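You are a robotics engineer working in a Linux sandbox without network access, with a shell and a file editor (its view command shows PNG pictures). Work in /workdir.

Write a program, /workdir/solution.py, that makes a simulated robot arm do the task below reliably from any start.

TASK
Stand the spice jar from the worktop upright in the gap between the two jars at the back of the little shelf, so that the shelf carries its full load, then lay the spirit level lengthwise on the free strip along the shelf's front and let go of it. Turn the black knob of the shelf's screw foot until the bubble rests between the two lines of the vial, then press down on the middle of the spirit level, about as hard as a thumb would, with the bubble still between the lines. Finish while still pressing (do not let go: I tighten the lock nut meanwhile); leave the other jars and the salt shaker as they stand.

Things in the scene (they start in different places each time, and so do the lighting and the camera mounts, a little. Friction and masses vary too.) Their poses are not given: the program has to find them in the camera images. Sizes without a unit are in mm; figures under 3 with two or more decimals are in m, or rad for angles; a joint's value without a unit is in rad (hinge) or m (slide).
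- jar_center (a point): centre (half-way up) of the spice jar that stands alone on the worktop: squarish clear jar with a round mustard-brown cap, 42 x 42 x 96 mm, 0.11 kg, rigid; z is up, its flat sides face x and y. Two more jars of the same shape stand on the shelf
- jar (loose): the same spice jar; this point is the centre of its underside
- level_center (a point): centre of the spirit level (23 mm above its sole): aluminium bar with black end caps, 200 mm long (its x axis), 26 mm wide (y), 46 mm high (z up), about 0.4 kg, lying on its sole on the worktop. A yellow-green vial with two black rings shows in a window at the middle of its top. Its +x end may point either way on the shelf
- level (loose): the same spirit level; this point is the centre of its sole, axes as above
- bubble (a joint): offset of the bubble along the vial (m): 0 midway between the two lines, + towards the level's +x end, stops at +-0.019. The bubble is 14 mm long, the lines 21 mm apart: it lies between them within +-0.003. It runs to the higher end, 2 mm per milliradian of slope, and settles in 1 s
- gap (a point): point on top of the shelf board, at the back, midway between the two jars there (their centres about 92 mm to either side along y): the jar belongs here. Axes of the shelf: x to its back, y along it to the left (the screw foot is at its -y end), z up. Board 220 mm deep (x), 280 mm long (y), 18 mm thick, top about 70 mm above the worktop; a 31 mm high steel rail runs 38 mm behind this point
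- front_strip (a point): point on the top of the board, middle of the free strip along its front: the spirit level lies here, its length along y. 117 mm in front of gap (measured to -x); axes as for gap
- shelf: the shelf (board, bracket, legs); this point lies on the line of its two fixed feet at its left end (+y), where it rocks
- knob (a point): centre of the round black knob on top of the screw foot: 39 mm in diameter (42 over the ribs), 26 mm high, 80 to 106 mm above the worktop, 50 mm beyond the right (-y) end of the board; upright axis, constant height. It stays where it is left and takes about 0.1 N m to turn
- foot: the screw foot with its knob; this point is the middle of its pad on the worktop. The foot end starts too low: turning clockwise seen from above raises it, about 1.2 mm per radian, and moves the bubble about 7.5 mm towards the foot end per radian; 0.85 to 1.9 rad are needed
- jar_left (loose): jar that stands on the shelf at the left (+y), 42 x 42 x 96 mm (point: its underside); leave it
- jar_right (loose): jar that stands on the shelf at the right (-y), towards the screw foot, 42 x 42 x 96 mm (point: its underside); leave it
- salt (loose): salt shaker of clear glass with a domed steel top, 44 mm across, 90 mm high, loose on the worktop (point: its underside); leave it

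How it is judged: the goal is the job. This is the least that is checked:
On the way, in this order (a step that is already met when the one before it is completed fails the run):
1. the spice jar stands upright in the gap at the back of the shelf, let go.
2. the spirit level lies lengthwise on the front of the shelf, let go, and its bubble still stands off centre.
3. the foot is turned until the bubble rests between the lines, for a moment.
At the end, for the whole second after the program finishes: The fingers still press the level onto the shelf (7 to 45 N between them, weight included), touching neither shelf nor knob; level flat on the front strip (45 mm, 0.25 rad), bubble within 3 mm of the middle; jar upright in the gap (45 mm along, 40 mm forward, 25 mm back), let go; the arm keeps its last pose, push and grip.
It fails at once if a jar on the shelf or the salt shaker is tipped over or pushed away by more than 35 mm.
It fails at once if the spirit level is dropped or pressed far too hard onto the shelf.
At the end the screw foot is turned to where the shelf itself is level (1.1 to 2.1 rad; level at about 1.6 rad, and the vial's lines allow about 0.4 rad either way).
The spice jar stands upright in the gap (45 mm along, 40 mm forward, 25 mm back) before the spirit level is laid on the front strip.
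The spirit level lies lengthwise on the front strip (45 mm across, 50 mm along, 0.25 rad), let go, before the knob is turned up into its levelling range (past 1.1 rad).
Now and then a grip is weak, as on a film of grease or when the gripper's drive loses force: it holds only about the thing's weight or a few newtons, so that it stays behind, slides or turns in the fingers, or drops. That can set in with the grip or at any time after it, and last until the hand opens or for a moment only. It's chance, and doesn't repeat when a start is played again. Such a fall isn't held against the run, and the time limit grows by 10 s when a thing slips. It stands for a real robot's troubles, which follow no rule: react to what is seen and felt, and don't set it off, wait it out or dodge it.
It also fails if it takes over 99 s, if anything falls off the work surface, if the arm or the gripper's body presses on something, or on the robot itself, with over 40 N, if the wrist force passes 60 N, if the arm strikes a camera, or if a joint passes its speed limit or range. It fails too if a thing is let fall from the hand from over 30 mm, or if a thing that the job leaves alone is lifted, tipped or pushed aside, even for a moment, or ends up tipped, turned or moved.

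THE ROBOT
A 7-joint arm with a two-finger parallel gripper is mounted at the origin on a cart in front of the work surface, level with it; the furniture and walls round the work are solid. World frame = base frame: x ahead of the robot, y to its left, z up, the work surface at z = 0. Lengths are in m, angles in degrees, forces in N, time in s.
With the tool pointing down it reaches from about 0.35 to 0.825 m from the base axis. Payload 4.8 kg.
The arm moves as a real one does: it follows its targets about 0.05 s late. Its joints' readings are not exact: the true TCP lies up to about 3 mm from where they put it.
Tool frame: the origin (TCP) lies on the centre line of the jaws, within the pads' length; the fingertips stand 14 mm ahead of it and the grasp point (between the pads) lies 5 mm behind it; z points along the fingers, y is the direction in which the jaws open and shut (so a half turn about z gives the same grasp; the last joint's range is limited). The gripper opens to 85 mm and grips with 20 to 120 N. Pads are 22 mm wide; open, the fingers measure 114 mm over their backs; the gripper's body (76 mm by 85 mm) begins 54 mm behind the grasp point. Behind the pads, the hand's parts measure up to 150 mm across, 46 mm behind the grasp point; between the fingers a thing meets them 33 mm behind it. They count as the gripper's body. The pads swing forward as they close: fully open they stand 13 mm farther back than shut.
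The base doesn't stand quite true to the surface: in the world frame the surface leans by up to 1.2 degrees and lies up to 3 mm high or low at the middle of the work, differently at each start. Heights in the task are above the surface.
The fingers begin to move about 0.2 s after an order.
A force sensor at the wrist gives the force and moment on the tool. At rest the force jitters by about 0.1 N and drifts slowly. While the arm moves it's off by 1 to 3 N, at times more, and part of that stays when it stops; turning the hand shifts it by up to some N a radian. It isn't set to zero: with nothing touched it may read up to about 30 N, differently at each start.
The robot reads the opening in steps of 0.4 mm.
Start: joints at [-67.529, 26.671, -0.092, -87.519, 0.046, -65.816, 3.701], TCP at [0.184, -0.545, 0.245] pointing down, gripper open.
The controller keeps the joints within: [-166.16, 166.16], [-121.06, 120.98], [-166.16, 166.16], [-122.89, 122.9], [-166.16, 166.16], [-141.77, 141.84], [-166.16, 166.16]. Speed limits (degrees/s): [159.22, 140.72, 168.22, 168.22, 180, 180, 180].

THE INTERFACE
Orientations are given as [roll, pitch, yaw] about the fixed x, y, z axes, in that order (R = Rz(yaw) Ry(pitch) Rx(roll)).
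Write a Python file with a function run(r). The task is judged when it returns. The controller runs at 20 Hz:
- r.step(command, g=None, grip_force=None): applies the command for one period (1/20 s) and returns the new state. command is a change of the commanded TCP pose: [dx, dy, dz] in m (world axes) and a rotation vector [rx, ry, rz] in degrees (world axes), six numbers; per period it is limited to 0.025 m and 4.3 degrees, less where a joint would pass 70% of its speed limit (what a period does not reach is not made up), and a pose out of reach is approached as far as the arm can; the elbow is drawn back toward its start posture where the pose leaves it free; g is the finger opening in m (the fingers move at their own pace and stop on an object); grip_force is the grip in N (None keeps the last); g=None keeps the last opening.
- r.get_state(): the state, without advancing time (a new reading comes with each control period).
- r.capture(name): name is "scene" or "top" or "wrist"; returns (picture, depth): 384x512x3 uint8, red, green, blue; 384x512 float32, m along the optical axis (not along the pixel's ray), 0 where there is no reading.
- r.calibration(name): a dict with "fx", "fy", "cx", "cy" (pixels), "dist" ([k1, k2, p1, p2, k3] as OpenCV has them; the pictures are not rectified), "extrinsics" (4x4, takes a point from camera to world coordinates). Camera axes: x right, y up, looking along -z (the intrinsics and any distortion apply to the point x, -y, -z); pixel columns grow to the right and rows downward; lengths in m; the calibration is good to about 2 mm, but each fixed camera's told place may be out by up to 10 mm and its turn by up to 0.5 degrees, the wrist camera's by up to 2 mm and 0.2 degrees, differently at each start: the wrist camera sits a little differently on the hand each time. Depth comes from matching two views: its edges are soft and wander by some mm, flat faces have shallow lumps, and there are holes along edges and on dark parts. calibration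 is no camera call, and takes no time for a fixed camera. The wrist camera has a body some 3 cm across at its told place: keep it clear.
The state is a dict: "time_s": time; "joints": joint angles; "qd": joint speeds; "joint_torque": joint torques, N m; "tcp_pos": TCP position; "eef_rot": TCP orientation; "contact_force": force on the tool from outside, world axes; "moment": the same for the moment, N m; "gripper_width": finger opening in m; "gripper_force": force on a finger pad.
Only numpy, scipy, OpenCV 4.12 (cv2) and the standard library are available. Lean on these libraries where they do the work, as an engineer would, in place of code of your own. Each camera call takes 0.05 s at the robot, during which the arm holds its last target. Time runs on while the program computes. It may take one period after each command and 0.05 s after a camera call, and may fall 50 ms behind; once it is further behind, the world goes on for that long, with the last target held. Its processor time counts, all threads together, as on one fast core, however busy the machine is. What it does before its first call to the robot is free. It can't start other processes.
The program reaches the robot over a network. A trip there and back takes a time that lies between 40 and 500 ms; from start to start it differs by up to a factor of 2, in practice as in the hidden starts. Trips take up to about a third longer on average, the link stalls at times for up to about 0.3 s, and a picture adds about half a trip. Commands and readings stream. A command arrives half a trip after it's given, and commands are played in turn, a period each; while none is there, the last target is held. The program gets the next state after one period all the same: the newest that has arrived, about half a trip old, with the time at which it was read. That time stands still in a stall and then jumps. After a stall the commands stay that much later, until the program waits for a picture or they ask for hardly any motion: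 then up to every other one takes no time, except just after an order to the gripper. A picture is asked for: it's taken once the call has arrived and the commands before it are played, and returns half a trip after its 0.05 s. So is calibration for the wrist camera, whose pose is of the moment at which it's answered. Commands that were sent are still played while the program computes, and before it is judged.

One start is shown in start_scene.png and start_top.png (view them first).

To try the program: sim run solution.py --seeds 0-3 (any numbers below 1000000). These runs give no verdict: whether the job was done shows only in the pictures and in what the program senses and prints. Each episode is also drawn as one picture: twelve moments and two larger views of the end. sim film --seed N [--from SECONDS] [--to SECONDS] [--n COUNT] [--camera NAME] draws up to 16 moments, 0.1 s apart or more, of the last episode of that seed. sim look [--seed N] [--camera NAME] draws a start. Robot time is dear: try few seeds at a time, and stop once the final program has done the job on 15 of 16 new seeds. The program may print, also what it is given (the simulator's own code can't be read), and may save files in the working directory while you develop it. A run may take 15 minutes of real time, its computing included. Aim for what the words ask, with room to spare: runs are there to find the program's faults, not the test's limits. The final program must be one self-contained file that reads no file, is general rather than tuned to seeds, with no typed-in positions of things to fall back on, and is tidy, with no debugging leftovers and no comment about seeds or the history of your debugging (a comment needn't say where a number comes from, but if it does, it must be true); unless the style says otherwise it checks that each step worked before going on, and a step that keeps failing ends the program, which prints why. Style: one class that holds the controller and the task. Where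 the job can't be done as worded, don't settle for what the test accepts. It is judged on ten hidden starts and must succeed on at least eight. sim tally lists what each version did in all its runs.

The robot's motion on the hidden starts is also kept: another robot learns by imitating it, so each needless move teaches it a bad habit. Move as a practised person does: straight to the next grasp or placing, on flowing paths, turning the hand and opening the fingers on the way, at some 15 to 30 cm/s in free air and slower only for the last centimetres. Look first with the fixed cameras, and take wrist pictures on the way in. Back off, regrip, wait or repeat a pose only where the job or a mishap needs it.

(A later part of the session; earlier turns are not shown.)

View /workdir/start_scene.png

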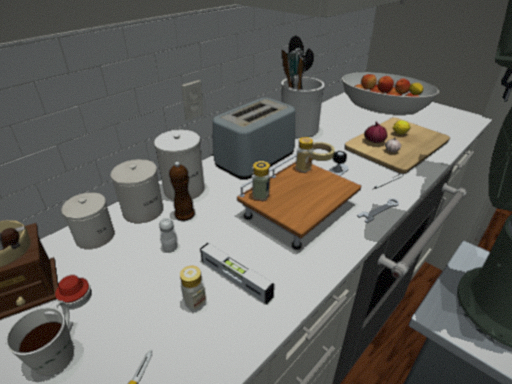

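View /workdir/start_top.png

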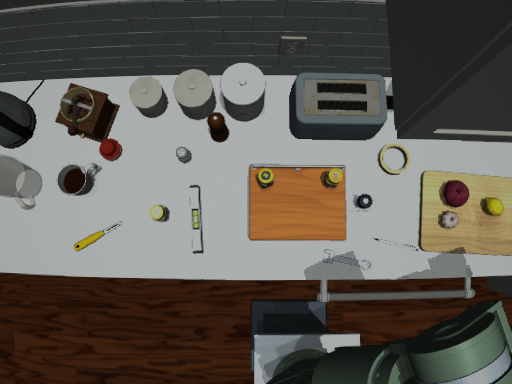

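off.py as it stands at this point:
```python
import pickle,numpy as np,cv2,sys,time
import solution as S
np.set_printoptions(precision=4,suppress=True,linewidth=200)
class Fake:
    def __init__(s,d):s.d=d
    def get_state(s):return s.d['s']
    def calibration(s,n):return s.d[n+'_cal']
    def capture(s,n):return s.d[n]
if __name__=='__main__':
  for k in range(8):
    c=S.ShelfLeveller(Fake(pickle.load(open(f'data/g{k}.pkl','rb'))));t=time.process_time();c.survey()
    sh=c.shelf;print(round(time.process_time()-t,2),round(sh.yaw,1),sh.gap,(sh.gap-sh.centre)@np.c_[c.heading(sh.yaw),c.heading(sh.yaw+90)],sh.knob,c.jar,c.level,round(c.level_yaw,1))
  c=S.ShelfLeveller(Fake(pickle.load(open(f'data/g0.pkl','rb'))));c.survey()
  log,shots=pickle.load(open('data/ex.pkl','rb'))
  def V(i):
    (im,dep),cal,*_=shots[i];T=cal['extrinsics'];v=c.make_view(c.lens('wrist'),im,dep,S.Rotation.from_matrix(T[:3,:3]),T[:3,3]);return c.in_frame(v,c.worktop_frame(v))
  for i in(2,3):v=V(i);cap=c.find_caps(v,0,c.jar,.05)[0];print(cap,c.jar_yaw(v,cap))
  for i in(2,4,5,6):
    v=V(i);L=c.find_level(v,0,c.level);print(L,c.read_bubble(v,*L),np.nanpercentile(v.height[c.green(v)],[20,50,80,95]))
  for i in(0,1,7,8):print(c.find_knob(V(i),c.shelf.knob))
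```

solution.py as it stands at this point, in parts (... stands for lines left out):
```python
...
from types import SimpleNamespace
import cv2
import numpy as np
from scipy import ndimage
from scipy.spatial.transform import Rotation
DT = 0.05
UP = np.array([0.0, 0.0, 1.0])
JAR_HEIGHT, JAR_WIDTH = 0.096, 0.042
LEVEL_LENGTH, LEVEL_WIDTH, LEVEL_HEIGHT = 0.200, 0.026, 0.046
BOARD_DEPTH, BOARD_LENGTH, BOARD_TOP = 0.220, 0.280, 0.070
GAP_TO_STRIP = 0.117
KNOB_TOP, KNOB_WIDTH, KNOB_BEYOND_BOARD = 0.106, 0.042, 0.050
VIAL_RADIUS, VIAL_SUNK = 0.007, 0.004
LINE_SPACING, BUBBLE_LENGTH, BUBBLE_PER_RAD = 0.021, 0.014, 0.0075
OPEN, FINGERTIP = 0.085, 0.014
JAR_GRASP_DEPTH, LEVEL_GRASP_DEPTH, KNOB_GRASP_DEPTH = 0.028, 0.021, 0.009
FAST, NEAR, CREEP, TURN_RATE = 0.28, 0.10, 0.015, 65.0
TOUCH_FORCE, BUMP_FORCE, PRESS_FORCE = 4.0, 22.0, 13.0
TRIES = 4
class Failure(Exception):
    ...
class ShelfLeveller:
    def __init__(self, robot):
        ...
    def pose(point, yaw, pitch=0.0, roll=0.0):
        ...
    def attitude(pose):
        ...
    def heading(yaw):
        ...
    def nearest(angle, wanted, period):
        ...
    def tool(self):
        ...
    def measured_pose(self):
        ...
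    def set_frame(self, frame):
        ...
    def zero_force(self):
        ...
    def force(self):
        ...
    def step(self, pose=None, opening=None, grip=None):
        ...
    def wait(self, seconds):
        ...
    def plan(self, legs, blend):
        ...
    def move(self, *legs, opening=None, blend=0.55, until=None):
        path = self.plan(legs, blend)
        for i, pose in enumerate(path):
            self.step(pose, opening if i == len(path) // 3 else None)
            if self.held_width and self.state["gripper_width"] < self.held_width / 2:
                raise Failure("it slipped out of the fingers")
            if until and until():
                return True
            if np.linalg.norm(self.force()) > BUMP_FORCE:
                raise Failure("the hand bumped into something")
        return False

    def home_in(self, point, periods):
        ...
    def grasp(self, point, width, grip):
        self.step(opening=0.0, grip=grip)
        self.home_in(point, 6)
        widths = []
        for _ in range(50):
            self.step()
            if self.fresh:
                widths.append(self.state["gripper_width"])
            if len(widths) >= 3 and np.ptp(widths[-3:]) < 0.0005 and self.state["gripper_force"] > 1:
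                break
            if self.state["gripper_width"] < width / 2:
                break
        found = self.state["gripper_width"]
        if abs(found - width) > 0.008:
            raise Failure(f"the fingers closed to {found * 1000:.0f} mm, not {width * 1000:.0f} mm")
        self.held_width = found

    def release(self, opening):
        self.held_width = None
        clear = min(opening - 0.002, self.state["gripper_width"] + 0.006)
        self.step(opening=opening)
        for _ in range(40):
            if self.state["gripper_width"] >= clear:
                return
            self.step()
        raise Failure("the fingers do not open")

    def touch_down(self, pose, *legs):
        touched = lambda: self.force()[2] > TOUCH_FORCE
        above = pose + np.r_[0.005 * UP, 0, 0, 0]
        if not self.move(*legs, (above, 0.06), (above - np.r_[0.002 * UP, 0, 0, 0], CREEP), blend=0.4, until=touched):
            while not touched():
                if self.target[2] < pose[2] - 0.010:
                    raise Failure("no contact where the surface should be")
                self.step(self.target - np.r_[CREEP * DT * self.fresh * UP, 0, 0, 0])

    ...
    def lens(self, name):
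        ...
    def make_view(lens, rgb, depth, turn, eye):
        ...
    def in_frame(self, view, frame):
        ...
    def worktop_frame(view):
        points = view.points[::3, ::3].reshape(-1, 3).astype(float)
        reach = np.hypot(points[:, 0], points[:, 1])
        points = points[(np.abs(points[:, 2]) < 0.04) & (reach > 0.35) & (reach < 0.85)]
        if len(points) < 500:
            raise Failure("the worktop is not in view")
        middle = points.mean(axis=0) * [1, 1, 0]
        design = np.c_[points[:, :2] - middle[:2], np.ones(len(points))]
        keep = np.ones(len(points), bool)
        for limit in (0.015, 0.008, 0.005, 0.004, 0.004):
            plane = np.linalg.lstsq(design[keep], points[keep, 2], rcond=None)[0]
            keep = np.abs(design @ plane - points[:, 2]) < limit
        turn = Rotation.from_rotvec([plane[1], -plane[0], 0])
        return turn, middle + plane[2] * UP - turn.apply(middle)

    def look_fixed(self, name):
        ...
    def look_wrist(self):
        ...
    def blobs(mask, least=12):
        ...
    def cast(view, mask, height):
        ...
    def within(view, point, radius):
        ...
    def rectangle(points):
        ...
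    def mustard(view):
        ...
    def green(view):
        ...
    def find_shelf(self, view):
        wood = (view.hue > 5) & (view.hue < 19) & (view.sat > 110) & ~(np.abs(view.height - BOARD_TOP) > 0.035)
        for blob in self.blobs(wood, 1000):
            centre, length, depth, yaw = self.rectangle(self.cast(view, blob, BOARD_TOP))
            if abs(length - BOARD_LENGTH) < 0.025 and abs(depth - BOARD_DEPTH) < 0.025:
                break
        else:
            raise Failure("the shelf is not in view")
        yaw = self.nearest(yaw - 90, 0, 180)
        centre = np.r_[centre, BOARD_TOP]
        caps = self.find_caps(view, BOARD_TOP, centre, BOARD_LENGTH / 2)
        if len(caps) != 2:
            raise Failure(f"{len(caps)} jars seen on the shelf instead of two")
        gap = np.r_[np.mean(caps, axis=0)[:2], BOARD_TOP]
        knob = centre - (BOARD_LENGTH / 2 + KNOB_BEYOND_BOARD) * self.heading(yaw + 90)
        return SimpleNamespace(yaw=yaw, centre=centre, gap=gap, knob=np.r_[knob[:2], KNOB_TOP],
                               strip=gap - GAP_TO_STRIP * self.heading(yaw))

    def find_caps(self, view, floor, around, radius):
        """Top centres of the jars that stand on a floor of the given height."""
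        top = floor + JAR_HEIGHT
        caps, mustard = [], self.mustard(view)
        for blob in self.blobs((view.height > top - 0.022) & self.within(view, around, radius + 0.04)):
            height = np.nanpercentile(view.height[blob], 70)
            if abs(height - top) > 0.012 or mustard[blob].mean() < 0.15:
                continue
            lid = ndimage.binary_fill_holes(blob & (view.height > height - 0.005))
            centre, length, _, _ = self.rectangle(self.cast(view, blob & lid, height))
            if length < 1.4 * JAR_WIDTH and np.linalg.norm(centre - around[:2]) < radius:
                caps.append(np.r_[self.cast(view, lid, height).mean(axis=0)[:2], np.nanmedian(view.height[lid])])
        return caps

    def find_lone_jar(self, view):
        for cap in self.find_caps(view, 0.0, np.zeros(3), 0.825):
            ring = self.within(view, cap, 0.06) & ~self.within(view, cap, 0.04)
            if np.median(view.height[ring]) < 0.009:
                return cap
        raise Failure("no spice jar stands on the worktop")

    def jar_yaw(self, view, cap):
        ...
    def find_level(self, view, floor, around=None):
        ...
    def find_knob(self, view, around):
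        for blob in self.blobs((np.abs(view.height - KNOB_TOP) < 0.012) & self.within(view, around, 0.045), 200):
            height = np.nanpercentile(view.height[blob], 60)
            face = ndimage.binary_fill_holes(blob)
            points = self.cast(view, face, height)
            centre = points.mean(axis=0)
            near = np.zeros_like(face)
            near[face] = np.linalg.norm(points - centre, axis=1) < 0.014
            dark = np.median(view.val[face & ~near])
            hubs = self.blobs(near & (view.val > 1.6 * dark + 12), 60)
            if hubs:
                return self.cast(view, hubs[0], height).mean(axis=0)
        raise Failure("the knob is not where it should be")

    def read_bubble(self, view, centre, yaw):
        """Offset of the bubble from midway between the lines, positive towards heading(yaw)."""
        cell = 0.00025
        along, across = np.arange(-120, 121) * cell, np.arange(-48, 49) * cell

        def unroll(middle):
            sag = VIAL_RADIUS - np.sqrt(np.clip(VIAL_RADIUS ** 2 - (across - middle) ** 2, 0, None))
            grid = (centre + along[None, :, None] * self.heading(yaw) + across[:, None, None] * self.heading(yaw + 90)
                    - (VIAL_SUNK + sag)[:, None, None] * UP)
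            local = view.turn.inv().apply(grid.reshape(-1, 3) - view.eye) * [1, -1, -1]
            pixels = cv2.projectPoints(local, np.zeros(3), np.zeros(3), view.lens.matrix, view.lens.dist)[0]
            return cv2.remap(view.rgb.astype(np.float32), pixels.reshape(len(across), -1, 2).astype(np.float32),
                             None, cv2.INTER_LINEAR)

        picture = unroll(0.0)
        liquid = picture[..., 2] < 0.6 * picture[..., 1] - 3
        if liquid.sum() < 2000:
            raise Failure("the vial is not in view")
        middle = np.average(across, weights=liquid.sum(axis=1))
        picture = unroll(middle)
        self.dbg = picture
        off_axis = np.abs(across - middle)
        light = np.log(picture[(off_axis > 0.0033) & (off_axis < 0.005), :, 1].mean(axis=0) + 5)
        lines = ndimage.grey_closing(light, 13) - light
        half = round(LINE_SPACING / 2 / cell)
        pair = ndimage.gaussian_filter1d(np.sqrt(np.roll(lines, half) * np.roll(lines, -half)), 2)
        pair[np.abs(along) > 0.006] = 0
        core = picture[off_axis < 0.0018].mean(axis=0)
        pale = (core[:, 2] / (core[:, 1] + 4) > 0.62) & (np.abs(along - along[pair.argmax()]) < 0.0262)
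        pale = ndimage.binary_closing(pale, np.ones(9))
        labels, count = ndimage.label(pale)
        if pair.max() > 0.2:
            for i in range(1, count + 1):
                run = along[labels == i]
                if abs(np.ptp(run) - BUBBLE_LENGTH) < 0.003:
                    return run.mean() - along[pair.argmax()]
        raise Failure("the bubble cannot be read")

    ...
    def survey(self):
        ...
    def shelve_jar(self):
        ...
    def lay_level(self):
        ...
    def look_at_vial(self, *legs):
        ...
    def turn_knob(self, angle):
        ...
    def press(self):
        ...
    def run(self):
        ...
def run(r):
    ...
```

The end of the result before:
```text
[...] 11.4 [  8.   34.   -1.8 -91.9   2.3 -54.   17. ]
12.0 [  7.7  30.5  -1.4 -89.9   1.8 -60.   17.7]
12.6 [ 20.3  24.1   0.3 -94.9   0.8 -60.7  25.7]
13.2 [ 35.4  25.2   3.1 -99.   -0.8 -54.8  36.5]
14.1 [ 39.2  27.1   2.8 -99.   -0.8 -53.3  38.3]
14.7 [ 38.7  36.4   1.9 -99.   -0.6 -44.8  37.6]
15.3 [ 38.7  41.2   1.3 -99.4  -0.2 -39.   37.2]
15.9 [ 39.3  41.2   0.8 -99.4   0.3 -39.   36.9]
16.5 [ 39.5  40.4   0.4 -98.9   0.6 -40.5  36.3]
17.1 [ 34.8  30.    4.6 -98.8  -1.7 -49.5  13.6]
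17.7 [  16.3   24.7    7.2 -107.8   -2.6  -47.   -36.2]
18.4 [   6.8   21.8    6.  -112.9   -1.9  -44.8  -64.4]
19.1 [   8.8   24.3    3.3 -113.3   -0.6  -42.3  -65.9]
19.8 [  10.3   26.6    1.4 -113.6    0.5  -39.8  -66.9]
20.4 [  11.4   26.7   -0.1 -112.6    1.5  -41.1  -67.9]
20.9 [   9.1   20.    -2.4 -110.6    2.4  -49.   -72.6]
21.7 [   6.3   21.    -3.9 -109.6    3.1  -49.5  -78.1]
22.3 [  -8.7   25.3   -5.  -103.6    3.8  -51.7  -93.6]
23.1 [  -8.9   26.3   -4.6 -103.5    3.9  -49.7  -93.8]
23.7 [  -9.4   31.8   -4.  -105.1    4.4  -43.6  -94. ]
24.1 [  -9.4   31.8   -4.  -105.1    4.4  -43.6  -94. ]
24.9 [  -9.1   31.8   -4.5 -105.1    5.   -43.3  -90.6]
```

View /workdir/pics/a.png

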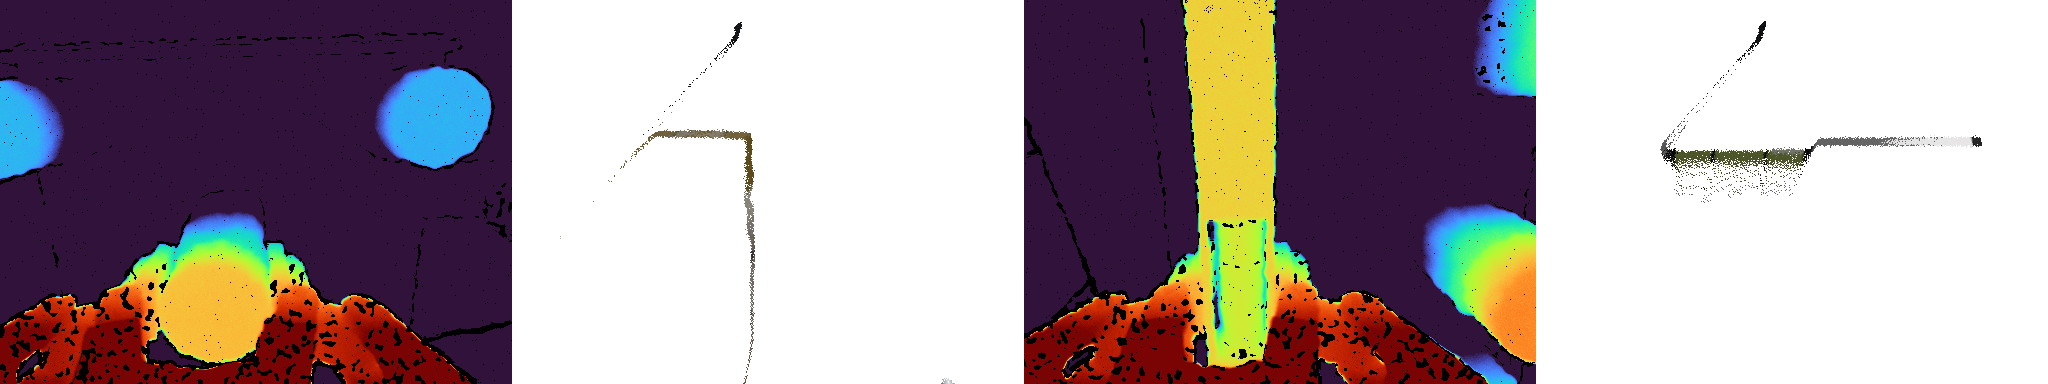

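```bash
cd /workdir; cat > solution.py <<'E'
"""Shelve the spice jar, lay the spirit level on the shelf, level the shelf and press the level.

Points are in the worktop frame: the robot's frame, tilted and lifted so that the worktop is z = 0.
A pose is [x, y, z, yaw, pitch, roll] in m and degrees; with zero angles the tool points down, the
jaws open along y and the wrist camera is on the +x side. A step that goes wrong raises RuntimeError.
"""
from types import SimpleNamespace

import cv2
import numpy as np
from scipy import ndimage
from scipy.spatial.transform import Rotation

DT = 0.05
UP = np.array([0.0, 0.0, 1.0])
RISE = np.array([0.0, 0.0, 1.0, 0.0, 0.0, 0.0])

# The things (m)
JAR_HEIGHT, JAR_WIDTH = 0.096, 0.042
LEVEL_HEIGHT, LEVEL_WIDTH = 0.046, 0.026
BOARD_DEPTH, BOARD_LENGTH, BOARD_TOP = 0.220, 0.280, 0.070
GAP_TO_STRIP = 0.117
KNOB_TOP, KNOB_WIDTH, KNOB_BEYOND_BOARD = 0.106, 0.039, 0.050
VIAL_LENGTH, VIAL_RADIUS, VIAL_SUNK = 0.052, 0.007, 0.004
LINE_SPACING, BUBBLE_LENGTH, BUBBLE_PER_RAD = 0.021, 0.014, 0.0075

# The hand: openings, and how far the TCP goes below a thing's top (m); grips (N)
FINGERTIP = 0.014
WIDE, AJAR, ASTRIDE_VIAL = 0.070, 0.060, 0.016
JAR_DEPTH, LEVEL_DEPTH, KNOB_DEPTH = 0.028, 0.021, 0.009
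JAR_GRIP, LEVEL_GRIP, KNOB_GRIP = 30.0, 50.0, 20.0

# Speeds (m/s, degrees/s) and forces (N)
FAST, BRISK, NEAR, CREEP = 0.28, 0.18, 0.09, 0.003
TURN_RATE, KNOB_RATE = 70.0, 45.0
TOUCH_FORCE, BUMP_FORCE, KNOB_FORCE = 3.0, 20.0, 42.0
PRESS_LEAST, PRESS_MOST = 10.0, 25.0

CARRY_CLEARANCE = 0.040
BUBBLE_AIM, BUBBLE_LIMIT = 0.0015, 0.0024
TRIES = 4


class ShelfLeveller:
    """Arm control, vision and the steps of the job."""

    def __init__(self, robot):
        self.robot = robot
        self.state = robot.get_state()
        self.fresh = True
        self.lenses = {}
        self.frame = (Rotation.identity(), np.zeros(3))
        self.top_error = None
        attitude, point = self.tool()
        upright = attitude * Rotation.from_euler("x", 180, degrees=True)
        self.target = np.r_[point, upright.as_euler("ZYX", degrees=True)]
        self.force_zero = np.array(self.state["contact_force"])
        self.held_width = None
        self.shelf = self.jar = self.jar_home = self.level = None

    # ------------------------------------------------------------------ geometry

    @staticmethod
    def pose(point, yaw, pitch=0.0):
        return np.r_[point, yaw, pitch, 0.0]

    @staticmethod
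    def at_height(point, height):
        return np.r_[point[:2], height]

    @staticmethod
    def heading(yaw):
        return np.array([np.cos(np.radians(yaw)), np.sin(np.radians(yaw)), 0.0])

    @staticmethod
    def bearing(vector):
        return float(np.degrees(np.arctan2(vector[1], vector[0])))

    @staticmethod
    def nearest(angle, wanted, period):
        """The angle plus the multiple of the period that brings it nearest to the wanted one."""
        return wanted + (angle - wanted + period / 2) % period - period / 2

    # ----------------------------------------------------------------------- arm

    def tool(self):
        """Measured attitude and position of the tool."""
        turn, origin = self.frame
        attitude = turn.inv() * Rotation.from_euler("xyz", self.state["eef_rot"], degrees=True)
        return attitude, turn.inv().apply(self.state["tcp_pos"] - origin)

    def set_frame(self, frame):
        turn = frame[0].inv() * self.frame[0]
        point = turn.apply(self.target[:3]) + frame[0].inv().apply(self.frame[1] - frame[1])
        upright = turn * Rotation.from_euler("ZYX", self.target[3:], degrees=True)
        self.target = np.r_[point, upright.as_euler("ZYX", degrees=True)]
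        self.frame = frame

    def force(self):
        return self.frame[0].inv().apply(self.state["contact_force"] - self.force_zero)

    def step(self, pose=None, opening=None, grip=None):
        pose = self.target if pose is None else pose
        old, new = Rotation.from_euler("ZYX", [self.target[3:], pose[3:]], degrees=True)
        change = [pose[:3] - self.target[:3], (new * old.inv()).as_rotvec(degrees=True)]
        before = self.state["time_s"]
        self.state = self.robot.step(self.frame[0].apply(change).ravel(), opening, grip)
        self.fresh = self.state["time_s"] > before
        self.target = np.array(pose)

    def wait(self, seconds):
        for _ in range(round(seconds / DT)):
            self.step()

    def plan(self, legs, blend=0.55, turn_rate=TURN_RATE):
        """One pose per period along legs of (pose, speed), with the corners and ends smoothed."""
        poses, times = [self.target], [0.0]
        for pose, speed in legs:
            change = pose - poses[-1]
            times.append(times[-1] + max(np.linalg.norm(change[:3]) / speed,
                                         np.linalg.norm(change[3:]) / turn_rate, 1e-3))
            poses.append(pose)
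        window = np.hanning(round(blend / DT) + 2)[1:-1]
        ticks = np.arange(2 - len(window), np.ceil(times[-1] / DT) + len(window)) * DT
        return np.column_stack([np.convolve(np.interp(ticks, times, axis), window / window.sum(), "valid")
                                for axis in np.transpose(poses)])

    def dropped(self):
        return self.held_width is not None and self.state["gripper_width"] < self.held_width / 2

    def move(self, *legs, opening=None, limit=BUMP_FORCE, **timing):
        """Follow the legs, setting the fingers on the way; stop at a bump or if the load is lost."""
        path = self.plan(legs, **timing)
        for i, pose in enumerate(path):
            stride = pose - self.target
            self.step(pose, opening if i == len(path) // 3 else None)
            if self.dropped():
                for share in (0.8, 0.6, 0.4, 0.2):
                    self.step(self.target + share * stride)
                raise RuntimeError("it slipped out of the fingers")
            if i * DT > 0.5 and np.linalg.norm(self.force()) > limit:
                raise RuntimeError("the hand met too much resistance")

    def touch_down(self, pose, *legs):
        """Come down onto the pose, ever slower, until contact; return how far above it that was."""
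        above = pose + 0.02 * RISE
        for point in self.plan([*legs, (above, NEAR), (pose - 0.05 * RISE, NEAR)], blend=0.4):
            if point[2] < above[2] - 0.002 or self.force()[2] > 2 * TOUCH_FORCE or self.dropped():
                break
            self.step(point)
        while self.force()[2] < TOUCH_FORCE:
            if self.dropped():
                raise RuntimeError("it slipped out of the fingers")
            left = self.target[2] - pose[2]
            if left < -0.012:
                raise RuntimeError("no contact where the surface should be")
            closer = self.target + 0.3 * (pose - self.target)
            closer[2] = self.target[2] - np.clip(left / 0.25, CREEP, NEAR) * DT
            self.step(closer if self.fresh else None)
        return self.tool()[1][2] - pose[2]

    def grasp(self, width, grip):
        self.step(opening=0.0, grip=grip)
        start, widths = self.state["gripper_width"], []
        for _ in range(40):
            self.step()
            if self.fresh and self.state["gripper_width"] < start - 0.002:
                widths.append(self.state["gripper_width"])
            if len(widths) >= 3 and np.ptp(widths[-3:]) < 0.0005:
                break
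        found = self.state["gripper_width"]
        if not -0.006 < found - width < 0.011:
            raise RuntimeError(f"the fingers closed to {found * 1000:.0f} mm, not {width * 1000:.0f} mm")
        self.held_width = found

    def release(self, opening=AJAR):
        self.held_width = None
        clear = min(opening - 0.002, self.state["gripper_width"] + 0.006)
        self.step(opening=opening)
        for _ in range(40):
            if self.state["gripper_width"] >= clear:
                return
            self.step()
        raise RuntimeError("the fingers do not open")

    # ------------------------------------------------------------------- cameras

    def lens(self, name):
        """A camera's pixel rays and its mount (on the hand, for the wrist camera)."""
        if name not in self.lenses:
            cal = self.robot.calibration(name)
            matrix = np.array([[cal["fx"], 0, cal["cx"]], [0, cal["fy"], cal["cy"]], [0, 0, 1]])
            dist = np.array(cal["dist"], float)
            pixels = np.dstack(np.meshgrid(np.arange(512), np.arange(384))).astype(np.float32)
            ideal = cv2.undistortPoints(pixels.reshape(-1, 1, 2), matrix, dist).reshape(pixels.shape)
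            rays = np.dstack([ideal[..., 0], -ideal[..., 1], -np.ones_like(ideal[..., 0])])
            mount = np.array(cal["extrinsics"])
            turn, place = Rotation.from_matrix(mount[:3, :3]), mount[:3, 3]
            if name == "wrist":
                attitude, point = self.tool()
                turn, place = attitude.inv() * turn, attitude.inv().apply(place - point)
            self.lenses[name] = SimpleNamespace(matrix=matrix, dist=dist, rays=rays, turn=turn, place=place)
        return self.lenses[name]

    @staticmethod
    def make_view(lens, rgb, depth, turn, eye):
        rays = cv2.transform(lens.rays, turn.as_matrix())
        points = rays * np.where(depth > 0, depth, np.nan)[..., None] + eye.astype(np.float32)
        hue, sat, val = cv2.split(cv2.cvtColor(rgb, cv2.COLOR_RGB2HSV))
        return SimpleNamespace(lens=lens, rgb=rgb, depth=depth, turn=turn, eye=eye, rays=rays,
                               points=points, height=points[..., 2], hue=hue, sat=sat, val=val)

    def in_frame(self, view, frame):
        turn, origin = frame
        return self.make_view(view.lens, view.rgb, view.depth, turn.inv() * view.turn,
                              turn.inv().apply(view.eye - origin))

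    @staticmethod
    def worktop_frame(view):
        points = view.points[::3, ::3].reshape(-1, 3).astype(float)
        reach = np.hypot(points[:, 0], points[:, 1])
        points = points[(np.abs(points[:, 2]) < 0.04) & (reach > 0.35) & (reach < 0.85)]
        if len(points) < 500:
            raise RuntimeError("the worktop is not in view")
        middle = points.mean(axis=0) * [1, 1, 0]
        design = np.c_[points[:, :2] - middle[:2], np.ones(len(points))]
        keep = np.ones(len(points), bool)
        for limit in (0.015, 0.008, 0.005, 0.004, 0.004):
            plane = np.linalg.lstsq(design[keep], points[keep, 2], rcond=None)[0]
            keep = np.abs(design @ plane - points[:, 2]) < limit
        turn = Rotation.from_rotvec([plane[1], -plane[0], 0])
        return turn, middle + plane[2] * UP - turn.apply(middle)

    def look_top(self):
        lens = self.lens("top")
        view = self.make_view(lens, *self.robot.capture("top"), lens.turn, lens.place)
        turn, origin = self.worktop_frame(view)
        return self.in_frame(view, (turn, origin if self.top_error is None else origin + self.top_error))

    def look_wrist(self, zero_force=True):
        """A wrist picture with the arm at rest, which is also the moment to zero the force."""
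        lens = self.lens("wrist")
        self.step()
        rgb, depth = self.robot.capture("wrist")
        self.state = self.robot.get_state()
        if zero_force:
            self.force_zero = np.array(self.state["contact_force"])
        attitude, point = self.tool()
        return self.make_view(lens, rgb, depth, attitude * lens.turn, point + attitude.apply(lens.place))

    # -------------------------------------------------------------------- vision

    @staticmethod
    def blobs(mask, least, bridge=3):
        """The connected parts of a mask with at least so many pixels, largest first."""
        mask = cv2.morphologyEx(mask.astype(np.uint8), cv2.MORPH_CLOSE, np.ones((bridge, bridge), np.uint8))
        _, labels, stats, _ = cv2.connectedComponentsWithStats(mask, connectivity=4)
        areas = stats[:, cv2.CC_STAT_AREA]
        return [labels == i for i in 1 + np.argsort(-areas[1:]) if areas[i] >= least]

    @staticmethod
    def cast(view, mask, height):
        """Where the rays of the masked pixels meet a horizontal plane."""
        rays = view.rays[mask]
        return view.eye + rays * ((height - view.eye[2]) / rays[:, 2:])

    @staticmethod
    def within(view, point, radius):
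        return np.hypot(view.points[..., 0] - point[0], view.points[..., 1] - point[1]) < radius

    @staticmethod
    def rectangle(points):
        """Centre, length, width and bearing of the smallest rectangle round the points."""
        centre, size, angle = cv2.minAreaRect(points[:, :2].astype(np.float32) * 1000)
        return np.array(centre) / 1000, max(size) / 1000, min(size) / 1000, angle + 90 * (size[1] > size[0])

    @staticmethod
    def mustard(view):
        return (view.hue >= 17) & (view.hue <= 30) & (view.sat > 75)

    def find_shelf(self, view):
        wood = (view.hue > 5) & (view.hue < 19) & (view.sat > 110) & ~(np.abs(view.height - BOARD_TOP) > 0.035)
        for blob in self.blobs(wood, 1000):
            centre, length, depth, yaw = self.rectangle(self.cast(view, blob, BOARD_TOP))
            if abs(length - BOARD_LENGTH) < 0.025 and abs(depth - BOARD_DEPTH) < 0.025:
                break
        else:
            raise RuntimeError("the shelf is not in view")
        yaw = self.nearest(yaw - 90, 0, 180)
        caps = self.find_caps(view, BOARD_TOP, centre, BOARD_LENGTH / 2)
        if len(caps) != 2:
            raise RuntimeError(f"{len(caps)} jars seen on the shelf instead of two")
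        gap = self.at_height(np.mean(caps, axis=0), BOARD_TOP)
        knob = centre - (BOARD_LENGTH / 2 + KNOB_BEYOND_BOARD) * self.heading(yaw + 90)[:2]
        return SimpleNamespace(yaw=yaw, gap=gap, strip=gap - GAP_TO_STRIP * self.heading(yaw),
                               knob=self.at_height(knob, KNOB_TOP), jars=np.array(caps))

    def find_caps(self, view, floor, around, radius):
        """Top centres of the jars that stand on a floor of the given height."""
        top = floor + JAR_HEIGHT
        caps, mustard = [], self.mustard(view)
        for blob in self.blobs((view.height > top - 0.020) & self.within(view, around, radius + 0.04), 30):
            height = np.nanpercentile(view.height[blob], 70)
            if abs(height - top) > 0.013 or mustard[blob].mean() < 0.15:
                continue
            lid = blob & ~(view.height < height - 0.005)
            points = self.cast(view, lid, height)
            centre, length, _, _ = self.rectangle(points)
            if length < 1.4 * JAR_WIDTH and np.linalg.norm(centre - around[:2]) < radius:
                caps.append(self.at_height(points.mean(axis=0), np.nanmedian(view.height[lid])))
        return caps

    def find_lone_jar(self, view):
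        for cap in self.find_caps(view, 0.0, np.zeros(3), 0.825):
            ring = self.within(view, cap, 0.06) & ~self.within(view, cap, 0.04)
            if np.median(view.height[ring]) < 0.009:
                return cap
        raise RuntimeError("no spice jar stands on the worktop")

    def jar_yaw(self, view, cap):
        """Bearing of a flat side, from the four-lobed outline of the half that faces the camera."""
        side = self.within(view, cap, 0.029) & (np.abs(cap[2] - 0.055 - view.height) < 0.025)
        offsets = view.points[side][:, :2] - cap[:2]
        offsets = offsets[offsets @ (view.eye - cap)[:2] > 0]
        if len(offsets) < 30:
            return self.target[3]
        angle = np.arctan2(offsets[:, 1], offsets[:, 0])
        design = np.column_stack([np.ones_like(angle)] + [f(k * angle) for k in (1, 4) for f in (np.cos, np.sin)])
        fit = np.linalg.lstsq(design, np.hypot(*offsets.T), rcond=None)[0]
        return self.bearing(fit[3:]) / 4 + 45

    def find_lying_jar(self, view):
        """Grasp point on the axis of a jar that has fallen over and the bearing of its cap, or None."""
        mustard = self.mustard(view)
        for jar in self.shelf.jars:
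            mustard &= ~self.within(view, jar, 0.035)
        for floor in (0.0, BOARD_TOP):
            back = np.abs(view.height - floor - JAR_WIDTH + 0.004) < 0.008
            for blob in self.blobs(mustard & back, 150):
                cap = np.nanmedian(view.points[blob], axis=0)
                offsets = view.points[back & self.within(view, cap, 0.095)] - cap

                def body(yaw):
                    along, across = offsets @ self.heading(yaw), offsets @ self.heading(yaw + 90)
                    return offsets[(along < 0.015) & (np.abs(across) < 0.022)]

                yaw = max(range(0, 360, 5), key=lambda angle: len(body(angle)))
                for _ in range(2):
                    centre, length, width, found = self.rectangle(body(yaw))
                    yaw = self.nearest(found, yaw, 180)
                if abs(length - JAR_HEIGHT) < 0.015 and width > 0.6 * JAR_WIDTH:
                    middle = self.at_height(cap[:2] + centre, floor + JAR_WIDTH / 2)
                    return middle + (JAR_HEIGHT / 2 - JAR_DEPTH) * self.heading(yaw), yaw
        return None

    def find_vial(self, view):
        """Middle of the vial's visible side and its bearing."""
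        green = (view.hue >= 30) & (view.hue <= 48) & (view.sat > 85) & (view.val > 20) & (view.height < 0.15)
        for blob in self.blobs(green, 30, bridge=7):
            height = np.nanmedian(view.height[blob])
            centre, length, width, yaw = self.rectangle(self.cast(view, blob, height))
            if abs(length - VIAL_LENGTH) < 0.014 and 0.7 * VIAL_RADIUS < width < 3.3 * VIAL_RADIUS:
                return SimpleNamespace(top=self.at_height(centre, height), yaw=yaw)
        raise RuntimeError("the spirit level is not in view")

    def find_level(self, view):
        """Middle of the level's top face, with its bearing and slope, from a wrist picture."""
        vial = self.find_vial(view)
        yaw = self.nearest(vial.yaw, self.target[3], 180)
        top = vial.top
        points = view.points[self.within(view, top, 0.095)].astype(float)
        for _ in range(2):
            axes = np.c_[self.heading(yaw), self.heading(yaw + 90), UP]
            along, across, up = ((points - top) @ axes).T
            beside = (np.abs(along) > 0.034) & (np.abs(up) < 0.01 + 0.6 * np.abs(along))
            ridge = beside & (np.abs(across) < 0.006)
            if ridge.sum() < 100:
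                raise RuntimeError("the top of the spirit level is not in view")
            slope, lift = self.fit_face(along[ridge], up[ridge])
            face = beside & (np.abs(across) < 0.022) & (np.abs(up - lift - slope * along) < 0.003)
            skew, side = np.polyfit(along[face], across[face], 1)
            top = top + axes @ [0, side, lift]
            yaw += np.degrees(skew)
        return SimpleNamespace(top=top, yaw=yaw, pitch=-np.degrees(np.arctan(slope)))

    @staticmethod
    def fit_face(along, up):
        """Slope and offset of the line on which most points of a section lie."""
        def support(slope):
            counts = np.bincount(((up - slope * along + 0.2) / 0.0015).astype(int))
            return counts.max(), slope, (counts.argmax() + 0.5) * 0.0015 - 0.2

        _, slope, offset = max(map(support, np.linspace(-0.7, 0.7, 57)))
        for _ in range(2):
            near = np.abs(up - offset - slope * along) < 0.0015
            slope, offset = np.polyfit(along[near], up[near], 1)
        return slope, offset

    def find_load(self, view):
        """Tool pitch that stands the held thing straight, and the height of its top above the TCP."""
        x, y, z = self.in_frame(view, self.tool()).points[view.depth > 0].T
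        section = (np.abs(y) < 0.007) & (np.abs(x) < 0.1) & (z > -0.045) & (z < 0.025)
        if section.sum() < 800:
            raise RuntimeError("it is not seen between the fingers")
        slope, offset = self.fit_face(x[section], -z[section])
        return np.degrees(np.arctan(slope)), offset / np.hypot(1, slope)

    def floor_height(self, view, point):
        board = self.within(view, point, 0.07) & (np.abs(view.height - point[2]) < 0.01)
        if board.sum() < 500:
            raise RuntimeError("the place to put it down is not in view")
        return float(np.median(view.height[board]))

    def find_knob(self, view):
        """Centre of the pale hub in the knob's top."""
        for blob in self.blobs((np.abs(view.height - KNOB_TOP) < 0.012)
                               & self.within(view, self.shelf.knob, 0.045), 200):
            height = np.nanpercentile(view.height[blob], 60)
            face = ndimage.binary_fill_holes(blob)
            points = self.cast(view, face, height)
            inner = np.zeros_like(face)
            inner[face] = np.linalg.norm(points - points.mean(axis=0), axis=1) < 0.014
            hubs = self.blobs(inner & (view.val > 1.6 * np.median(view.val[face & ~inner]) + 12), 60)
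            if hubs:
                return self.at_height(self.rectangle(self.cast(view, hubs[0], height))[0], height)
        raise RuntimeError("the knob is not where it should be")

    def read_bubble(self, view):
        """Offset of the bubble from midway between the lines, positive away from the screw foot."""
        cell = 0.00025
        ahead, left = self.heading(self.level.yaw), self.heading(self.level.yaw + 90)
        along = np.arange(-120, 121) * cell

        def strip(near, far):
            """Colours along the vial, averaged over a band of its round side (to the left of its ridge)."""
            across = np.linspace(near, far, 7)[:, None, None]
            sunk = VIAL_SUNK + VIAL_RADIUS - np.sqrt(VIAL_RADIUS ** 2 - across ** 2)
            grid = self.level.top + along[:, None] * ahead + across * left - sunk * UP
            local = view.turn.inv().apply(grid.reshape(-1, 3) - view.eye) * [1, -1, -1]
            pixels = cv2.projectPoints(local, np.zeros(3), np.zeros(3), view.lens.matrix, view.lens.dist)[0]
            return cv2.remap(view.rgb.astype(np.float32), pixels.reshape(7, -1, 2).astype(np.float32),
                             None, cv2.INTER_LINEAR).mean(axis=0)

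        light = np.log(strip(0.0033, 0.005)[:, 1] + 5)
        dark = ndimage.grey_closing(light, 13) - light
        half = round(LINE_SPACING / 2 / cell)
        lines = ndimage.gaussian_filter1d(np.sqrt(np.roll(dark, half) * np.roll(dark, -half)), 2)
        lines[np.abs(along) > 0.006] = 0
        offsets = along - along[lines.argmax()]
        _, green, blue = strip(-0.001, 0.0015).T
        pale = (blue / (green + 4) > 0.62) & (np.abs(offsets) < VIAL_LENGTH / 2)
        for span, in ndimage.find_objects(ndimage.label(ndimage.binary_closing(pale, np.ones(9)))[0]):
            if lines.max() > 0.15 and abs(np.ptp(offsets[span]) - BUBBLE_LENGTH) < 0.003:
                return offsets[span].mean()
        raise RuntimeError("the bubble cannot be read")

    # ----------------------------------------------------- handling jar and level

    def pick(self, point, yaw, width, grip, pitch=0.0):
        """Come down on the grasp point and close the fingers."""
        grasp = self.pose(point, yaw, pitch)
        self.move((grasp + 0.06 * RISE, BRISK), (grasp + 0.012 * RISE, 0.12), (grasp, 0.05), opening=WIDE)
        self.grasp(width, grip)

    def put_down(self, place, yaw, height):
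        """Set the held thing down straight and let go, allowing for how it sits in the fingers."""
        for _ in range(TRIES):
            view = self.look_wrist()
            pitch, depth = self.find_load(view)
            floor = self.floor_height(view, place)
            seated = self.pose(self.at_height(place, floor + height - depth), yaw, pitch)
            print("load", pitch, depth, floor)
            early = self.touch_down(seated, (seated + 0.03 * RISE, 0.15))
            print("early", early)
            if early < 0.005:
                self.release()
                return floor
            self.move((self.target + 0.03 * RISE, NEAR))
        raise RuntimeError("it does not come down flat")

    def back_off(self):
        """After a mishap: let go of a thing that is lost, and rise clear."""
        if self.held_width is None or self.dropped():
            self.release(WIDE)
            height = max(self.target[2], BOARD_TOP + JAR_HEIGHT + 0.07)
        else:
            height = self.target[2] + 0.03
        self.move((self.pose(self.at_height(self.target, height), self.target[3]), BRISK), limit=KNOB_FORCE)

    # ------------------------------------------------------------------- the jar

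    def survey(self, _):
        self.lens("wrist")
        view = self.look_top()
        self.shelf = self.find_shelf(view)
        self.jar = self.find_lone_jar(view)
        self.level = self.find_vial(view)

    def sight_jar(self):
        """Sweep over to the jar; its wrist picture also corrects what the top camera told."""
        before_shelf = self.at_height(self.shelf.strip - [0.02, 0.1, 0], self.target[2])
        lookout = self.pose(self.jar + [-0.03, -0.085, 0.095], 0)
        self.move((self.pose(before_shelf, -25), FAST), (lookout, FAST), blend=0.8)
        view = self.look_wrist()
        frame = self.worktop_frame(view)
        view = self.in_frame(view, frame)
        self.set_frame(frame)
        caps = self.find_caps(view, 0.0, self.jar, 0.05)
        if not caps:
            raise RuntimeError("the jar is not where the top camera saw it")
        self.top_error = (self.jar - caps[0]) * [1, 1, 0]
        for point in (self.shelf.gap, self.shelf.strip, self.shelf.knob, self.shelf.jars, self.level.top):
            point -= self.top_error
        self.jar = self.jar_home = caps[0]
        return view

    def find_jar_again(self):
        """Look for the jar under the hand, then where it came from and goes; stand it up if it lies."""
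        for spot in (self.target[:3].copy(), self.jar_home, (self.jar_home + self.shelf.strip) / 2, self.shelf.gap):
            self.move((self.pose(self.at_height(spot - [0.03, 0, 0], 0.27), 0), FAST))
            view = self.look_wrist()
            for floor in (0.0, BOARD_TOP):
                for cap in self.find_caps(view, floor, spot, 0.25):
                    if np.linalg.norm(self.shelf.jars - cap, axis=1).min() > 0.03:
                        return self.close_look_at_jar(cap)
            lying = self.find_lying_jar(view)
            if lying:
                self.stand_jar_up(*lying)
                return self.close_look_at_jar(self.jar_home)
        raise RuntimeError("the jar cannot be found")

    def close_look_at_jar(self, cap):
        self.move((self.pose(cap + [-0.03, -0.085, 0.11], 0), FAST))
        view = self.look_wrist()
        caps = self.find_caps(view, cap[2] - JAR_HEIGHT, cap, 0.04)
        if not caps:
            raise RuntimeError("the jar does not stand")
        self.jar = caps[0]
        return view

    def stand_jar_up(self, point, cap_bearing):
        """Lay a fallen jar across the arm at its old place, grip it aslant and swing it upright."""
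        yaw = self.nearest(cap_bearing, self.bearing(point), 180)
        flip = cap_bearing - yaw
        lean = 45 * np.cos(np.radians(flip))
        across = self.nearest(self.bearing(self.jar_home) + 80 - flip, yaw, 360)
        self.pick(point + 0.002 * UP, yaw, JAR_WIDTH, JAR_GRIP)
        laid = self.pose(self.at_height(self.jar_home, JAR_WIDTH / 2 + 0.002), across)
        over = lambda pose: np.r_[pose[:2], point[2] + 0.09, pose[3:]]
        self.move((over(self.target), BRISK), (over(laid), FAST))
        self.look_wrist()
        self.touch_down(laid)
        self.release()
        self.move((self.pose(laid[:3] + 0.002 * UP, across, lean), NEAR))
        self.grasp(JAR_WIDTH, JAR_GRIP)
        upright = self.pose(self.at_height(laid, JAR_HEIGHT - JAR_DEPTH), across, -lean)
        self.move((self.target + 0.04 * RISE, BRISK), (upright + 0.03 * RISE, BRISK))
        self.look_wrist()
        self.touch_down(upright)
        self.release(WIDE)
        self.move((self.target + 0.07 * RISE, BRISK), (self.pose(upright[:3] + 0.14 * UP, across), BRISK))

    def shelve_jar(self, again):
        shelf = self.shelf
        if self.held_width is None:
            view = self.sight_jar() if self.jar_home is None else self.find_jar_again()
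            yaw = self.nearest(self.jar_yaw(view, self.jar), shelf.yaw, 90)
            if again:
                yaw = min(yaw, self.nearest(yaw + 90, self.bearing(self.jar), 180),
                          key=lambda angle: self.crowding(view, self.jar, angle))
            self.pick(self.jar - JAR_DEPTH * UP, yaw, JAR_WIDTH, JAR_GRIP)
        start, yaw = self.target[:3], self.target[3]
        carry = max(start[2], BOARD_TOP + CARRY_CLEARANCE + JAR_HEIGHT - JAR_DEPTH)
        legs = [(self.pose(self.at_height(start, min(start[2] + 0.06, carry)), yaw), BRISK)]
        corner = shelf.strip + 0.06 * self.heading(shelf.yaw + 90)
        if start[1] > corner[1]:
            legs += [(self.pose(self.at_height(start + 0.25 * (corner - start), carry), yaw), FAST),
                     (self.pose(self.at_height(corner, carry), shelf.yaw), FAST)]
        self.move(*legs, (self.pose(self.at_height(shelf.gap - 0.04 * self.heading(shelf.yaw), carry),
                                    shelf.yaw), 0.22))
        self.put_down(shelf.gap, shelf.yaw, JAR_HEIGHT)
        self.go_to_level(self.target + 0.075 * RISE)
        if not self.find_caps(self.look_top(), BOARD_TOP, shelf.gap, 0.025):
            raise RuntimeError("the jar does not stand in the gap")

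    def crowding(self, view, cap, yaw):
        """How much is seen where the open fingers would come down on a standing jar."""
        offsets = view.points[view.height > cap[2] - JAR_DEPTH - FINGERTIP - 0.005] - cap
        along, across = np.abs(offsets @ self.heading(yaw)), np.abs(offsets @ self.heading(yaw + 90))
        return np.sum((along < 0.02) & (across > 0.032) & (across < 0.065) & (offsets[:, 2] < 0.08)) // 20

    # ----------------------------------------------------------------- the level

    def go_to_level(self, clear):
        """By way of a pose clear of the jars, to where the wrist camera sees the whole level."""
        yaw = self.nearest(self.level.yaw, self.bearing(self.level.top), 180)
        lookout = self.pose(self.level.top + 0.125 * UP - 0.02 * self.heading(yaw), yaw)
        halfway = (clear + lookout) / 2
        halfway[2] = max(clear[2], lookout[2])
        self.move((clear, BRISK), (halfway, FAST), (lookout, FAST))

    def find_level_again(self):
        try:
            self.level = self.find_vial(self.look_wrist())
        except RuntimeError:
            aside = self.pose(self.at_height(self.shelf.knob, self.target[2]), self.target[3])
            self.move((aside, FAST))
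            self.level = self.find_vial(self.look_top())
        self.go_to_level(self.target)

    def lay_level(self, again):
        shelf = self.shelf
        if self.held_width is None:
            if again:
                self.find_level_again()
            self.level = level = self.find_level(self.look_wrist())
            print("level", level)
            if min(abs(level.top[2] - floor - LEVEL_WIDTH) for floor in (0.0, BOARD_TOP)) < 0.006 \
                    and abs(level.pitch) < 5:
                raise RuntimeError("the spirit level lies on its side")
            self.pick(level.top - LEVEL_DEPTH * UP, level.yaw, LEVEL_WIDTH, LEVEL_GRIP, level.pitch)
        start, yaw = self.target[:3], self.target[3]
        carry = max(start[2], BOARD_TOP + CARRY_CLEARANCE + LEVEL_HEIGHT - LEVEL_DEPTH)
        lengthwise = self.nearest(shelf.yaw + 90, yaw + 60, 180)
        stage = lambda way, turn: self.pose(self.at_height(start + way * (shelf.strip - start), carry),
                                            yaw + turn * (lengthwise - yaw))
        self.move((self.pose(self.at_height(start, min(start[2] + 0.04, carry)), yaw), 0.15),
                  (stage(0.0, 0.2), BRISK), (stage(0.7, 0.85), FAST), (stage(1.0, 1.0), BRISK))
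        floor = self.put_down(shelf.strip, lengthwise, LEVEL_HEIGHT)
        self.level = SimpleNamespace(top=self.at_height(shelf.strip, floor + LEVEL_HEIGHT), yaw=shelf.yaw + 90)
        self.look_at_vial(self.target + 0.04 * RISE)
        astray = self.level.top - shelf.strip
        if (np.hypot(*astray[:2]) > 0.025 or abs(astray[2] - LEVEL_HEIGHT) > 0.008
                or abs(self.level.yaw - shelf.yaw - 90) > 8):
            raise RuntimeError("the spirit level does not lie on the front strip")

    # -------------------------------------------------------- levelling, pressing

    def look_at_vial(self, *clear, opening=None):
        yaw = self.shelf.yaw + 90
        lookout = self.pose(self.level.top + 0.055 * UP - 0.035 * self.heading(yaw), yaw)
        self.move(*[(pose, BRISK) for pose in clear], (lookout, FAST), opening=opening)
        view = self.look_wrist()
        self.level = self.find_level(view)
        self.bubble = self.read_bubble(view)
        print("bubble", self.state["time_s"], self.bubble, self.level)

    def turn_knob(self, angle):
        """Turn the knob clockwise by so many degrees, then go back and read the bubble."""
        yaw = self.shelf.yaw + 90 + min(angle, 0)
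        self.move((self.pose(self.shelf.knob + 0.075 * UP, yaw), FAST), opening=AJAR)
        knob = self.find_knob(self.look_wrist())
        print("knob", knob - self.shelf.knob)
        self.shelf.knob = knob
        grasp = self.pose(knob - KNOB_DEPTH * UP, yaw)
        self.move((grasp + 0.04 * RISE, 0.15), (grasp + 0.01 * RISE, NEAR), (grasp, 0.04))
        try:
            self.grasp(KNOB_WIDTH, KNOB_GRIP)
            self.move((self.pose(grasp[:3], yaw - angle), NEAR), limit=KNOB_FORCE, blend=1.1, turn_rate=KNOB_RATE)
        finally:
            self.release()
        self.look_at_vial(self.target + 0.03 * RISE, self.pose(knob + 0.07 * UP, yaw - 0.8 * angle),
                          opening=ASTRIDE_VIAL)

    def press(self):
        """Press with a fingertip on either side of the vial, until the force has stayed right a while."""
        self.touch_down(self.pose(self.level.top + FINGERTIP * UP, self.level.yaw))
        steady = 0
        for _ in range(160):
            push = self.force()[2]
            speed = -CREEP / 2 if push < PRESS_LEAST else CREEP if push > PRESS_MOST else 0.0
            self.step(self.target + speed * DT * self.fresh * RISE)
            steady = 0 if speed else steady + self.fresh
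            if steady * DT >= 0.7:
                return
        raise RuntimeError("the push does not settle")

    def level_and_press(self, again):
        if again:
            self.look_at_vial(opening=ASTRIDE_VIAL)
        for _ in range(TRIES):
            if abs(self.bubble) <= BUBBLE_AIM:
                break
            self.turn_knob(np.clip(np.degrees(self.bubble / BUBBLE_PER_RAD), -60, 120))
        if abs(self.bubble) > BUBBLE_AIM:
            raise RuntimeError("the bubble does not come between the lines")
        self.press()
        self.bubble = self.read_bubble(self.look_wrist(zero_force=False))
        print("pressed", self.force(), self.bubble)
        if abs(self.bubble) > BUBBLE_LIMIT:
            raise RuntimeError("the bubble left the lines under the push")

    # ------------------------------------------------------------------- the job

    def run(self):
        for name, work in (("finding the things", self.survey), ("shelving the jar", self.shelve_jar),
                           ("laying the level", self.lay_level), ("levelling the shelf", self.level_and_press)):
            for attempt in range(TRIES):
                try:
                    if attempt and self.jar_home is not None:
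                        self.back_off()
                    work(attempt > 0)
                    break
                except RuntimeError as reason:
                    print(f"{self.state['time_s']:.1f} s, {name}: {reason}")
            else:
                print(f"Stopped: {name} failed {TRIES} times.")
                return
        print(f"Done: pressing with {self.force()[2]:.0f} N, bubble {self.bubble * 1000:+.1f} mm off centre.")


def run(r):
    ShelfLeveller(r).run()
E
cat > off.py <<'E'
import pickle,numpy as np,cv2,sys,time
import solution as S
np.set_printoptions(precision=4,suppress=True,linewidth=200)
class Fake:
    def __init__(s,d):s.d=d
    def get_state(s):return s.d['s']
    def calibration(s,n):return s.d[n+'_cal']
    def capture(s,n):return s.d[n]
    def step(s,*a):return s.d['s']
def load(k):
    d=pickle.load(open(f'rec/{k}.pkl','rb'));f=Fake(dict(s=d['s0'],top=d['shots'][0][1],**{n+'_cal':v for n,v in d['cal'].items()}))
    c=S.ShelfLeveller(f);c.survey(0)
    def V(i):
        n,x,s,fr,_=d['shots'][i];f.d[n]=x;f.d['s']=s;c.frame=fr;c.state=s
        a,p=c.tool();c.target=np.r_[p,(a*S.Rotation.from_euler('x',180,degrees=True)).as_euler('ZYX',degrees=True)]
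        return c.look_wrist() if n=='wrist' else c.look_top()
    return c,V,d
if __name__=='__main__':
  for k in range(8):
    c=S.ShelfLeveller(Fake(pickle.load(open(f'data/g{k}.pkl','rb'))));c.survey(0);print(c.jar,c.level)
  c,V,d=load(0)
  for i in(2,5):print(c.find_load(V(i)))
  for i in(3,6):v=V(i);t=time.process_time();c.level=c.find_level(v);print(c.level,c.read_bubble(v),time.process_time()-t)
  print(c.find_knob(V(7)))
  c,V,d=load(1)
  v=V(2);c.level=c.find_level(v);print(c.level,c.read_bubble(v),c.read_bubble(V(3)))
E
python3 off.py
```

```text
[0.4882 0.4514 0.0912] namespace(top=array([0.4615, 0.3358, 0.0343]), yaw=0.7227843403816223)
[0.5252 0.4453 0.093 ] namespace(top=array([0.4837, 0.3445, 0.0338]), yaw=175.01850128173828)
[0.5115 0.4492 0.0931] namespace(top=array([0.4578, 0.3447, 0.0352]), yaw=10.92262077331543)
[0.5095 0.4432 0.0963] namespace(top=array([0.4984, 0.3193, 0.0337]), yaw=9.431787490844727)
[0.5129 0.4606 0.0948] namespace(top=array([0.4917, 0.3407, 0.0349]), yaw=178.87970733642578)
[0.5211 0.4444 0.0941] namespace(top=array([0.4553, 0.3194, 0.036 ]), yaw=7.408292293548584)
[0.5266 0.4546 0.094 ] namespace(top=array([0.4643, 0.3422, 0.0376]), yaw=3.4439857006073)
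[0.5026 0.4418 0.093 ] namespace(top=array([0.4604, 0.3347, 0.0344]), yaw=170.46625518798828)
(np.float64(-1.2227212418461506), np.float64(0.022915311292656386))
(np.float64(0.1839998616245107), np.float64(0.019853659741066627))
namespace(top=array([0.4549, 0.3364, 0.0459]), yaw=np.float64(2.8500083321211243), pitch=np.float64(-0.023208064244761573)) 0.0006250000000000001 0.026490429999999954
namespace(top=array([0.4603, 0.0623, 0.1151]), yaw=np.float64(78.10668241716857), pitch=np.float64(0.16978875817892494)) 0.008124999999999999 0.028634999999999966
[ 0.4869 -0.1375  0.1075]
namespace(top=array([0.4634, 0.3346, 0.0505]), yaw=np.float64(13.627682776532646), pitch=np.float64(0.9536503802652846)) 0.00012500000000000006 0.000625
```

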